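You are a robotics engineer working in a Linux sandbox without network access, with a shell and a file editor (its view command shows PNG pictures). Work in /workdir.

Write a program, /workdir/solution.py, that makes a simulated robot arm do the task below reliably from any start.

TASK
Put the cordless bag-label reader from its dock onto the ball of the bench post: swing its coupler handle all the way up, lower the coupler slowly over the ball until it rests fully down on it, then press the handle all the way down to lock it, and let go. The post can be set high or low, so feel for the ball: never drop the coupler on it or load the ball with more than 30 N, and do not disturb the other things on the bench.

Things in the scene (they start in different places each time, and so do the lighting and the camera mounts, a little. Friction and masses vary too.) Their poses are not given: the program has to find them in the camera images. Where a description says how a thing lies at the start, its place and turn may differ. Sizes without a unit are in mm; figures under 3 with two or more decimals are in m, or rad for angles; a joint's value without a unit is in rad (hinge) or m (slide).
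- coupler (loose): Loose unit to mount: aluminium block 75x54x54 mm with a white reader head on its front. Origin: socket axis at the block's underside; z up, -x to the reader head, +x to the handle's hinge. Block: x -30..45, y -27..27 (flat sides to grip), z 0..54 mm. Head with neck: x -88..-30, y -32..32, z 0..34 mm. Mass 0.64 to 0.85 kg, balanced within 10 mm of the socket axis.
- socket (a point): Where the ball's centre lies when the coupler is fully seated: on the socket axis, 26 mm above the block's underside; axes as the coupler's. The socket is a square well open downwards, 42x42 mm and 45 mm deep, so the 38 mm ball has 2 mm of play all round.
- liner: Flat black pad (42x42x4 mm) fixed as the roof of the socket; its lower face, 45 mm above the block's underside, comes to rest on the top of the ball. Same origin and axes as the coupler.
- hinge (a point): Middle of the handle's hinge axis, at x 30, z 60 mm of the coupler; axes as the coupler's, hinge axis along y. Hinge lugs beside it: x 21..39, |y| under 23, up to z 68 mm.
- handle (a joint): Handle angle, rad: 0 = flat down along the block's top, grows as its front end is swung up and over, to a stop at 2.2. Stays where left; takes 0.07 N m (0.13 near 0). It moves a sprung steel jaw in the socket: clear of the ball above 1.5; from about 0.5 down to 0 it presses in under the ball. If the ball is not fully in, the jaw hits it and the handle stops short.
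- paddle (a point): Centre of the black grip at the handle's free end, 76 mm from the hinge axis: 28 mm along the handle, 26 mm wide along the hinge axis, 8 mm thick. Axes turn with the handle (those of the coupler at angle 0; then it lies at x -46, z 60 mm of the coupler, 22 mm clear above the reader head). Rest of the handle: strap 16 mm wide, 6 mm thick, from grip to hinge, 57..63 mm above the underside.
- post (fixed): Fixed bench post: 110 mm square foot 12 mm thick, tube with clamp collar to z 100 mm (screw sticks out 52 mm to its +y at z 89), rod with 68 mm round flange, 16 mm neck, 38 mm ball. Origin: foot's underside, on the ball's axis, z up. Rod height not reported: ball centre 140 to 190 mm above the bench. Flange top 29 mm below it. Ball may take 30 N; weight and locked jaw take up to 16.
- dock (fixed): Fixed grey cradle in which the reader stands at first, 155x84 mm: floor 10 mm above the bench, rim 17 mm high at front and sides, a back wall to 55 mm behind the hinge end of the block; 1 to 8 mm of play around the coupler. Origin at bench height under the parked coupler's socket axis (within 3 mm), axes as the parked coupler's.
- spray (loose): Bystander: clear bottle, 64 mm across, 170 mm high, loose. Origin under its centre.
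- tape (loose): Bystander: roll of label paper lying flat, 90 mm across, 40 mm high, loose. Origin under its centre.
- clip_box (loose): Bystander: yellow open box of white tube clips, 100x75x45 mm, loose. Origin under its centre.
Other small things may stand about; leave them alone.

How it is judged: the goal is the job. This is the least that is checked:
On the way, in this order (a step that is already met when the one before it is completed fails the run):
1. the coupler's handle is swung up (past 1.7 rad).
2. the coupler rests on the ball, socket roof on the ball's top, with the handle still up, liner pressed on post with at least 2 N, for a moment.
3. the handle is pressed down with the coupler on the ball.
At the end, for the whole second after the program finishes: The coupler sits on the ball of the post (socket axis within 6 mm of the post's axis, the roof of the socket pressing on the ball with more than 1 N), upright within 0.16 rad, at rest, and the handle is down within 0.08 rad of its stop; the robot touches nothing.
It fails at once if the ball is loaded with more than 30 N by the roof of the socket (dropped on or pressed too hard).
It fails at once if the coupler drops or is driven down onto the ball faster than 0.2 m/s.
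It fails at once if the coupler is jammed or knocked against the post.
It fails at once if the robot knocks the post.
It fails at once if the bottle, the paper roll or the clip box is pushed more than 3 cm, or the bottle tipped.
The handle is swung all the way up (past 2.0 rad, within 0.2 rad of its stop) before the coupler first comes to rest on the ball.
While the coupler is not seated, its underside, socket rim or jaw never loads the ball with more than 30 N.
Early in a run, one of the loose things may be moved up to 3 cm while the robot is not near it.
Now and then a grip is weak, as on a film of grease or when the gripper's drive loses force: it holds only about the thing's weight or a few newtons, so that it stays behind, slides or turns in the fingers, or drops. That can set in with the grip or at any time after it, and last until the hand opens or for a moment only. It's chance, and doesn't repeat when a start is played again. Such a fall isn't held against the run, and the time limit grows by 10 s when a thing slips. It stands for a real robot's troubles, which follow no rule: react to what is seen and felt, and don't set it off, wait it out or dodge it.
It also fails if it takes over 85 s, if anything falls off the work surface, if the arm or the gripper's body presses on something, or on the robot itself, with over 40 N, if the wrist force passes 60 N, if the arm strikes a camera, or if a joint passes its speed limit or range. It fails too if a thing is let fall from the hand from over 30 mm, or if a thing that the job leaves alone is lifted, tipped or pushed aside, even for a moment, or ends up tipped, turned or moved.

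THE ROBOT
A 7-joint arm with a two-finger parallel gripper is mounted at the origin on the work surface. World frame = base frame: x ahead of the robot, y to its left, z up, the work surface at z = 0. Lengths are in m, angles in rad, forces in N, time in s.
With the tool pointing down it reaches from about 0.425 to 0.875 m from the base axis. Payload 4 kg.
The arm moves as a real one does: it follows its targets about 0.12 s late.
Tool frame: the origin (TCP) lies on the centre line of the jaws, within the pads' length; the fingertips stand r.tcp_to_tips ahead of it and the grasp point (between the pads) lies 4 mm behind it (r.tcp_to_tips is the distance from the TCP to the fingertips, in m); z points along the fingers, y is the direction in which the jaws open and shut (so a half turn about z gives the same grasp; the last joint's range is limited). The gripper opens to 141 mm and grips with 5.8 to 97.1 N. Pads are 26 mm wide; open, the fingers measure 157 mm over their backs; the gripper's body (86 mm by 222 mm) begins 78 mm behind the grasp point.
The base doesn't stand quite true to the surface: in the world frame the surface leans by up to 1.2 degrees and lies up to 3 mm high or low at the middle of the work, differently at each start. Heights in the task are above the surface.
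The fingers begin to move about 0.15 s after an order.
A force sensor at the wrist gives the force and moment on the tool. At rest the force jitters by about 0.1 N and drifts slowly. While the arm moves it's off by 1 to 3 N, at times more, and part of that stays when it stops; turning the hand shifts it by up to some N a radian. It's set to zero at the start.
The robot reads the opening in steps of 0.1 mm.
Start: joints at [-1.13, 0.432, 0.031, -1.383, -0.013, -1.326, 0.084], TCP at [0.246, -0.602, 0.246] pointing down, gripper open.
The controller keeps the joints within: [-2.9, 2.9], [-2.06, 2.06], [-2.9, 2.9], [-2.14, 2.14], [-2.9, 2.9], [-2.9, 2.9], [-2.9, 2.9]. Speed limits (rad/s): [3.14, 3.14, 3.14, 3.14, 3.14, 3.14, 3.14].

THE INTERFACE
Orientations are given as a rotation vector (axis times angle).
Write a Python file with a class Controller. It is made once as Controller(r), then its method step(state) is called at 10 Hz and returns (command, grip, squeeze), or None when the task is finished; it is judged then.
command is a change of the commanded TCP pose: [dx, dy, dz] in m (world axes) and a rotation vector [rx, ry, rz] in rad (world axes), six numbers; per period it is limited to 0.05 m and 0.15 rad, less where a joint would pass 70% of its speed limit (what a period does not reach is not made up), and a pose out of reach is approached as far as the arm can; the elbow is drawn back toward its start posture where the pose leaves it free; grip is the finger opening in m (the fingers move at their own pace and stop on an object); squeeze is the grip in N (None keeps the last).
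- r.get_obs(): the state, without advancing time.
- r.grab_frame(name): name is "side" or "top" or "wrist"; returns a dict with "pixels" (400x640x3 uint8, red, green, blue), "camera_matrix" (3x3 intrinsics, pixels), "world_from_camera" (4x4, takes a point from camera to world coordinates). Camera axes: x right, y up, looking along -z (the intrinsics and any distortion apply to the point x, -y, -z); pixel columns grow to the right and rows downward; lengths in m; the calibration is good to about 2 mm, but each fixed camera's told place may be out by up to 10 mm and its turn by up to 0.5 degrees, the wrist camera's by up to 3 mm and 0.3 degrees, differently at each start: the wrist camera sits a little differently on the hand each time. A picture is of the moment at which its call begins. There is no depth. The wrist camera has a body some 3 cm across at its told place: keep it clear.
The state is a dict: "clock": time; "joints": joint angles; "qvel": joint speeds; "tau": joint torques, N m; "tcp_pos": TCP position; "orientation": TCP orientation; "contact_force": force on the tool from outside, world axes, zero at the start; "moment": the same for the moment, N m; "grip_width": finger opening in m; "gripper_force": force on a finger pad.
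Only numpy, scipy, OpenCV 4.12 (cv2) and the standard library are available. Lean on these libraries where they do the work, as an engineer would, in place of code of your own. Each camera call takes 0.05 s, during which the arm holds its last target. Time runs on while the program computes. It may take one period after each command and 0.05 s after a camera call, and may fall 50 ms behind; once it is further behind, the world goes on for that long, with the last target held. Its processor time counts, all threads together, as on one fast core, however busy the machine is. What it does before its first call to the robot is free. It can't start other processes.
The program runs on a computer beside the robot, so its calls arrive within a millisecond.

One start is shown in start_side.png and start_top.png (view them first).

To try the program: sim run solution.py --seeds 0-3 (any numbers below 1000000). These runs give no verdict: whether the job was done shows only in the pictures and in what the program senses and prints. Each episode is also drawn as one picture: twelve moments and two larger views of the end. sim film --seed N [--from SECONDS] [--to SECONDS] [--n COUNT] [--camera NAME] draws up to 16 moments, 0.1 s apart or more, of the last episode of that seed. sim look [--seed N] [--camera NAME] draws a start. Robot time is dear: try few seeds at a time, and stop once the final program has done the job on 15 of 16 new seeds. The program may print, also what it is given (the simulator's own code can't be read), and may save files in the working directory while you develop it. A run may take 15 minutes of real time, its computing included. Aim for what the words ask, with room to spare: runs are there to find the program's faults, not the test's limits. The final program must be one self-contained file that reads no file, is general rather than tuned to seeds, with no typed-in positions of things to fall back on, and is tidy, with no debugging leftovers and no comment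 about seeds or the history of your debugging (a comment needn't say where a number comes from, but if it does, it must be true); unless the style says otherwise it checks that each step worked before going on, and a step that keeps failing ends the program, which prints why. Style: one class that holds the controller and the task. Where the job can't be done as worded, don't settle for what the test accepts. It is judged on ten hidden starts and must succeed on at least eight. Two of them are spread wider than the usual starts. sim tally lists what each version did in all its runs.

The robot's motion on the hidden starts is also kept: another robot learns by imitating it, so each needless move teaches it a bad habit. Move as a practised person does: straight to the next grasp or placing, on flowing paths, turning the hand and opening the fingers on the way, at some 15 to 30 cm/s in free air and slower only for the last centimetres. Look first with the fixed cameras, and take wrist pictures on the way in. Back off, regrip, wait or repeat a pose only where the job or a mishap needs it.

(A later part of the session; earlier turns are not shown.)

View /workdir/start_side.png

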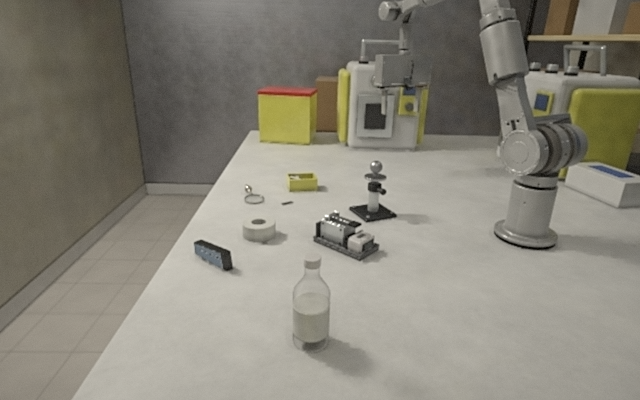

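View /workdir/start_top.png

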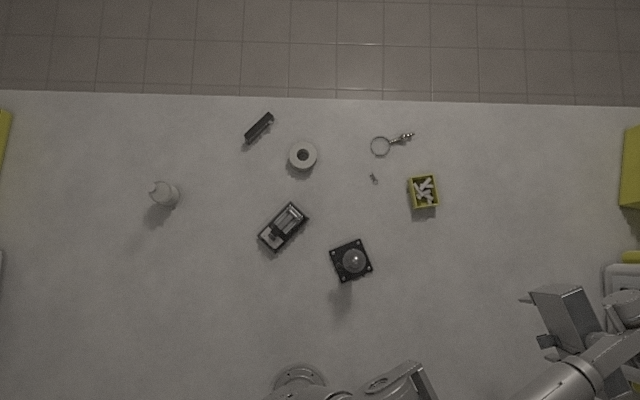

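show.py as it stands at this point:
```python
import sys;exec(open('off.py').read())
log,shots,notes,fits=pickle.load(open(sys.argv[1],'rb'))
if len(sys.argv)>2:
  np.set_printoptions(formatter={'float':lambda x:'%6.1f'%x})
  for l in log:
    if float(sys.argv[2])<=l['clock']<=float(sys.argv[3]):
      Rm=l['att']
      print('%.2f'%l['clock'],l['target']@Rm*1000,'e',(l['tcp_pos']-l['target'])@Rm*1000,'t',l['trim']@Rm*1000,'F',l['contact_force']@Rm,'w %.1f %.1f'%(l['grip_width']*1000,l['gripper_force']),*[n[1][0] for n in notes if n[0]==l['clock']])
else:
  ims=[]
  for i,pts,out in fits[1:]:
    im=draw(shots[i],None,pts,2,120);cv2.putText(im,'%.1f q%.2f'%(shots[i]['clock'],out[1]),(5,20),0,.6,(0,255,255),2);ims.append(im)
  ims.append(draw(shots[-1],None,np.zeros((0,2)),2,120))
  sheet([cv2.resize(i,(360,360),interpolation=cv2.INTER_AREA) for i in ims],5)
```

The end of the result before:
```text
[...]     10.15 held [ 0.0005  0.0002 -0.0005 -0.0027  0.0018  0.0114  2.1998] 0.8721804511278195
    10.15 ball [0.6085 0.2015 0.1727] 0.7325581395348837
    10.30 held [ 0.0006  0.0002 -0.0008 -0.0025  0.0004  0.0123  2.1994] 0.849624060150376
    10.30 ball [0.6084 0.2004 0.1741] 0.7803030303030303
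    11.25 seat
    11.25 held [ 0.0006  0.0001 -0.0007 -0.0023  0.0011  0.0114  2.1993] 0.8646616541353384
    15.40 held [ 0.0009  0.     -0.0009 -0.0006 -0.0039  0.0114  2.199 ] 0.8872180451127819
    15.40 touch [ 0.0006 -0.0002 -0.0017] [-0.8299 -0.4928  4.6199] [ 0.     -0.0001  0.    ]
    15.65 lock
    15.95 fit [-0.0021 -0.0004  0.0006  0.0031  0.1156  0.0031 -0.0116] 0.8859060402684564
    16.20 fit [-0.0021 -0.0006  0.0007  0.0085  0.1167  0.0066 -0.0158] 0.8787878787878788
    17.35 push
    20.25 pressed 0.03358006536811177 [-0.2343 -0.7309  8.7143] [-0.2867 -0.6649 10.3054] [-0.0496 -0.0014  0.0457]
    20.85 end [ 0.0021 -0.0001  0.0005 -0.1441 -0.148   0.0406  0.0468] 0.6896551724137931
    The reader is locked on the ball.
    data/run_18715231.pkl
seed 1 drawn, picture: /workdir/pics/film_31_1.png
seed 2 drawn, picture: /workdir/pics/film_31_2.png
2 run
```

```bash
cd /workdir; f=data/run_18709328.pkl; python3 show.py $f; python3 show.py $f 15.5 22; sim film --seed 1 --from 17 --to 22 --n 12 --camera side
```

View /workdir/pics/z.png

```text
15.52 [ 627.0  -64.5  165.7] e [   0.0   -0.0    0.8] t [  -1.5    2.0   -2.1] F [  -0.0    0.8   -6.9] w 53.7 70.0
15.62 [ 627.0  -64.5  165.1] e [   0.0   -0.0    0.8] t [  -1.5    2.0   -2.1] F [  -0.2    0.6   -6.9] w 53.7 70.0
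15.72 [ 626.9  -64.5  164.5] e [   0.0   -0.0    0.8] t [  -1.5    2.0   -2.1] F [  -0.1    0.8   -7.0] w 53.7 70.0
15.82 [ 626.9  -64.5  163.9] e [   0.0   -0.0    0.8] t [  -1.5    2.0   -2.1] F [  -0.1    0.7   -7.2] w 53.7 70.0
15.92 [ 626.9  -64.5  163.3] e [   0.0   -0.0    0.8] t [  -1.5    2.0   -2.1] F [  -0.2    1.0   -6.9] w 53.7 70.0
16.02 [ 626.9  -64.5  162.7] e [   0.0    0.0    0.8] t [  -1.5    2.0   -2.1] F [  -0.2    0.7   -6.7] w 53.7 70.0
16.12 [ 626.9  -64.5  162.1] e [   0.0    0.0    0.8] t [  -1.5    2.0   -2.1] F [  -0.4    0.5   -6.9] w 53.7 70.0
16.22 [ 626.9  -64.5  161.5] e [   0.0   -0.0    0.9] t [  -1.5    2.0   -2.1] F [  -0.6    0.5   -5.1] w 53.7 70.0
16.32 [ 626.9  -64.5  161.0] e [   0.2   -0.1    1.3] t [  -1.5    2.0   -2.1] F [  -0.9    1.3   -3.2] w 53.7 70.0
16.42 [ 626.9  -64.5  160.7] e [   0.3   -0.1    1.5] t [  -1.5    2.0   -2.1] F [  -1.5    1.3   -0.9] w 53.7 70.0 held touch
16.57 [ 626.9  -64.5  160.7] e [   0.4   -0.1    1.5] t [  -1.5    2.0   -2.1] F [  -2.5    1.1    2.1] w 53.7 70.0
16.67 [ 626.9  -64.5  160.7] e [   1.2   -0.1    1.3] t [  -1.5    2.0   -2.1] F [   0.7    0.5    0.4] w 56.8 0.0 lock
16.77 [ 628.2  -64.5  166.6] e [  -0.1   -0.1   -4.8] t [  -1.8    2.0   -2.4] F [   0.6    0.5    0.5] w 69.1 0.0
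16.87 [ 630.7  -64.5  179.1] e [  -4.9    0.0  -14.6] t [  -2.0    2.0   -2.6] F [  -0.6    1.1   -1.7] w 75.2 0.0
16.97 [ 635.6  -64.5  198.4] e [  -7.7   -0.2  -21.9] t [  -1.8    2.0   -2.4] F [  -0.6   -0.1    0.0] w 75.9 0.0 fit
17.12 [ 646.7  -65.1  217.9] e [ -12.0   -0.0  -18.1] t [  -1.8    2.0   -2.3] F [  -1.1    0.9   -3.1] w 76.0 0.0
17.22 [ 662.2  -65.5  233.2] e [ -17.3    0.0  -13.4] t [  -1.7    2.0   -2.2] F [  -0.5    0.8   -0.0] w 76.0 0.0 fit
17.37 [ 681.4  -48.6  243.8] e [ -17.2    0.1   -6.7] t [  -1.9    2.0   -2.3] F [  -0.8    0.1   -0.4] w 76.0 0.0
17.47 [ 698.4  -47.6  249.2] e [ -19.2    0.2   -4.8] t [  -1.9    2.0   -2.4] F [   0.5    0.8    0.2] w 76.0 0.0
17.57 [ 711.5  -47.5  251.5] e [ -15.7    0.2   -2.3] t [  -2.0    2.0   -2.4] F [   0.2    1.0    0.1] w 76.0 0.0
17.67 [ 721.4  -47.5  252.7] e [ -11.7   -0.0   -1.1] t [  -2.0    1.9   -2.5] F [   0.4    0.6    0.2] w 72.9 0.0
17.77 [ 728.9  -47.4  253.5] e [  -8.7   -0.3   -0.5] t [  -2.1    1.9   -2.5] F [  -0.1    0.6    0.2] w 60.6 0.0
17.87 [ 734.4  -47.4  254.0] e [  -6.8   -0.2   -0.3] t [  -2.2    2.0   -2.6] F [   0.9    0.9    0.3] w 53.1 0.0
17.97 [ 738.6  -47.3  254.4] e [  -5.6   -0.1   -0.4] t [  -2.2    2.0   -2.7] F [   0.5    1.0   -0.1] w 52.1 0.0
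18.07 [ 741.7  -47.3  254.7] e [  -4.7   -0.0   -0.5] t [  -2.2    2.0   -2.7] F [   0.4    1.2    0.3] w 48.9 0.0
18.17 [ 743.2  -47.3  254.8] e [  -3.3    0.0   -0.5] t [  -2.0    2.0   -2.7] F [   0.1    0.6    0.2] w 36.6 0.0
18.27 [ 743.2  -47.3  254.8] e [  -1.5    0.0   -0.4] t [  -1.7    2.0   -2.6] F [   0.5    0.7   -0.0] w 22.7 0.0
18.37 [ 743.2  -47.3  254.8] e [  -0.7    0.1   -0.3] t [  -1.4    2.0   -2.5] F [   0.3    0.6    0.3] w 8.6 0.0 push
18.47 [ 741.6  -47.2  256.5] e [   1.1    0.0   -1.9] t [  -1.4    2.0   -2.5] F [  -0.2    0.6    0.5] w 3.6 0.0
18.57 [ 738.2  -47.2  259.8] e [   4.2   -0.0   -5.1] t [  -1.4    2.0   -2.5] F [   0.1    0.6   -0.4] w 3.1 0.0
18.67 [ 732.4  -47.1  264.5] e [   8.4   -0.1   -7.0] t [  -1.4    2.0   -2.5] F [   0.9    0.4   -0.5] w 3.0 0.0
18.77 [ 721.7  -47.2  271.8] e [  12.9    0.2   -9.0] t [  -1.4    2.0   -2.5] F [   0.7    1.0   -0.4] w 3.0 0.7
18.87 [ 709.0  -47.4  278.3] e [  16.2    0.6   -7.0] t [  -1.4    2.0   -2.5] F [   3.4    0.7    3.8] w 3.0 1.4
18.97 [ 695.2  -47.6  283.3] e [  16.3    0.5   -4.9] t [  -1.4    2.0   -2.5] F [   3.7    0.7    2.9] w 3.0 1.7
19.07 [ 680.8  -47.9  286.7] e [  16.0    0.3   -2.8] t [  -1.4    2.0   -2.5] F [   1.6    0.3    1.6] w 3.0 0.9
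19.17 [ 667.1  -48.2  288.3] e [  15.1    0.3   -1.2] t [  -1.4    2.0   -2.5] F [   0.9   -0.3    1.6] w 3.0 0.6
19.27 [ 655.1  -48.5  289.2] e [  13.3    0.4   -0.3] t [  -1.4    2.0   -2.5] F [   1.3    0.5   -0.5] w 3.0 0.6
19.37 [ 642.8  -48.7  288.8] e [  13.1    0.5    0.5] t [  -1.4    2.0   -2.5] F [   1.6    0.2   -0.8] w 3.0 0.5
19.47 [ 631.4  -48.9  286.6] e [  12.4    0.4    2.4] t [  -1.4    2.0   -2.5] F [   1.1    0.4   -0.2] w 3.0 0.5
19.57 [ 622.2  -48.9  283.0] e [  10.4    0.1    4.3] t [  -1.4    2.0   -2.5] F [   1.1    0.7   -0.2] w 3.0 0.4
19.67 [ 613.3  -48.9  278.1] e [   9.6    0.0    5.8] t [  -1.4    2.0   -2.5] F [   0.3    0.3    0.3] w 3.0 0.4
19.77 [ 605.0  -48.9  272.0] e [   8.9    0.0    7.2] t [  -1.4    2.0   -2.5] F [   1.7    0.3    0.1] w 3.0 0.4
19.87 [ 597.4  -48.9  264.6] e [   8.2   -0.0    8.6] t [  -1.4    2.0   -2.5] F [   1.3    0.6    0.3] w 3.0 0.4
19.97 [ 590.8  -48.9  256.2] e [   7.3   -0.0   10.0] t [  -1.4    2.0   -2.5] F [   1.4    1.1    0.8] w 3.0 0.5
20.07 [ 586.0  -48.9  248.3] e [   5.6    0.0    9.8] t [  -1.4    2.0   -2.5] F [   0.3    0.3    1.1] w 3.0 0.5
20.17 [ 582.9  -48.9  241.7] e [   3.9   -0.0    8.2] t [  -1.4    2.0   -2.5] F [   0.9    0.9    0.9] w 3.0 0.5
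20.27 [ 580.8  -48.9  236.3] e [   2.5    0.0    6.5] t [  -1.4    2.0   -2.5] F [   1.6    1.5    0.4] w 3.0 0.5
20.37 [ 579.5  -48.9  232.0] e [   1.7    0.0    5.0] t [  -1.4    2.0   -2.5] F [   1.2    0.5    0.8] w 3.0 0.5
20.47 [ 578.6  -48.9  228.6] e [   1.1    0.0    4.2] t [  -1.4    2.0   -2.5] F [   1.3    0.5    0.4] w 3.0 0.4
20.57 [ 578.0  -48.9  225.9] e [   0.8    0.1    3.7] t [  -1.4    2.0   -2.5] F [   1.0    0.4    0.8] w 3.0 0.4
20.67 [ 577.6  -48.9  223.8] e [   0.6    0.1    3.5] t [  -1.4    2.0   -2.5] F [   0.9    0.6    0.9] w 3.0 0.5
20.77 [ 577.3  -48.9  222.1] e [   0.7    0.1    3.6] t [  -1.4    2.0   -2.5] F [   1.4    0.5    1.5] w 3.0 0.6
20.87 [ 577.1  -48.9  220.8] e [   0.6    0.0    3.4] t [  -1.4    2.0   -2.5] F [   1.4    0.3    1.3] w 3.0 0.6
20.97 [ 577.0  -48.9  219.7] e [   0.4    0.0    2.5] t [  -1.4    2.0   -2.5] F [   1.4    0.8    1.4] w 3.0 0.6
21.07 [ 576.9  -48.9  218.9] e [   0.7   -0.0    2.6] t [  -1.4    2.0   -2.5] F [   0.1    1.1    8.2] w 3.0 4.0
21.17 [ 576.9  -48.9  218.9] e [   0.8   -0.0    2.5] t [  -1.4    2.0   -2.5] F [  -0.1    1.0   10.0] w 3.0 4.9 pressed
21.27 [ 576.9  -48.9  224.9] e [   0.8   -0.0   -3.5] t [  -1.6    2.0   -3.1] F [   0.5    0.8    9.6] w 3.0 4.8
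21.37 [ 576.9  -48.9  236.9] e [  -0.8    0.2  -14.7] t [  -1.8    2.0   -3.5] F [   1.2    0.4   -0.6] w 6.1 0.0
21.47 [ 576.9  -48.9  252.4] e [  -5.0    0.1  -22.3] t [  -1.7    2.0   -3.4] F [  -0.7    0.6   -1.3] w 18.4 0.0
21.57 [ 576.9  -48.9  264.1] e [  -2.6   -0.5  -17.9] t [  -1.4    2.0   -3.1] F [  -0.2   -0.2    0.5] w 32.4 0.0
21.67 [ 576.9  -48.9  272.8] e [  -1.1   -0.4  -12.8] t [  -1.2    2.0   -2.9] F [   0.1    0.7    0.9] w 45.9 0.0
21.77 [ 576.9  -48.9  278.9] e [  -0.4    0.2   -8.9] t [  -1.1    2.1   -2.7] F [   0.3    0.6    0.6] w 49.5 0.0 end
picture: /workdir/pics/part_0_1.png
```

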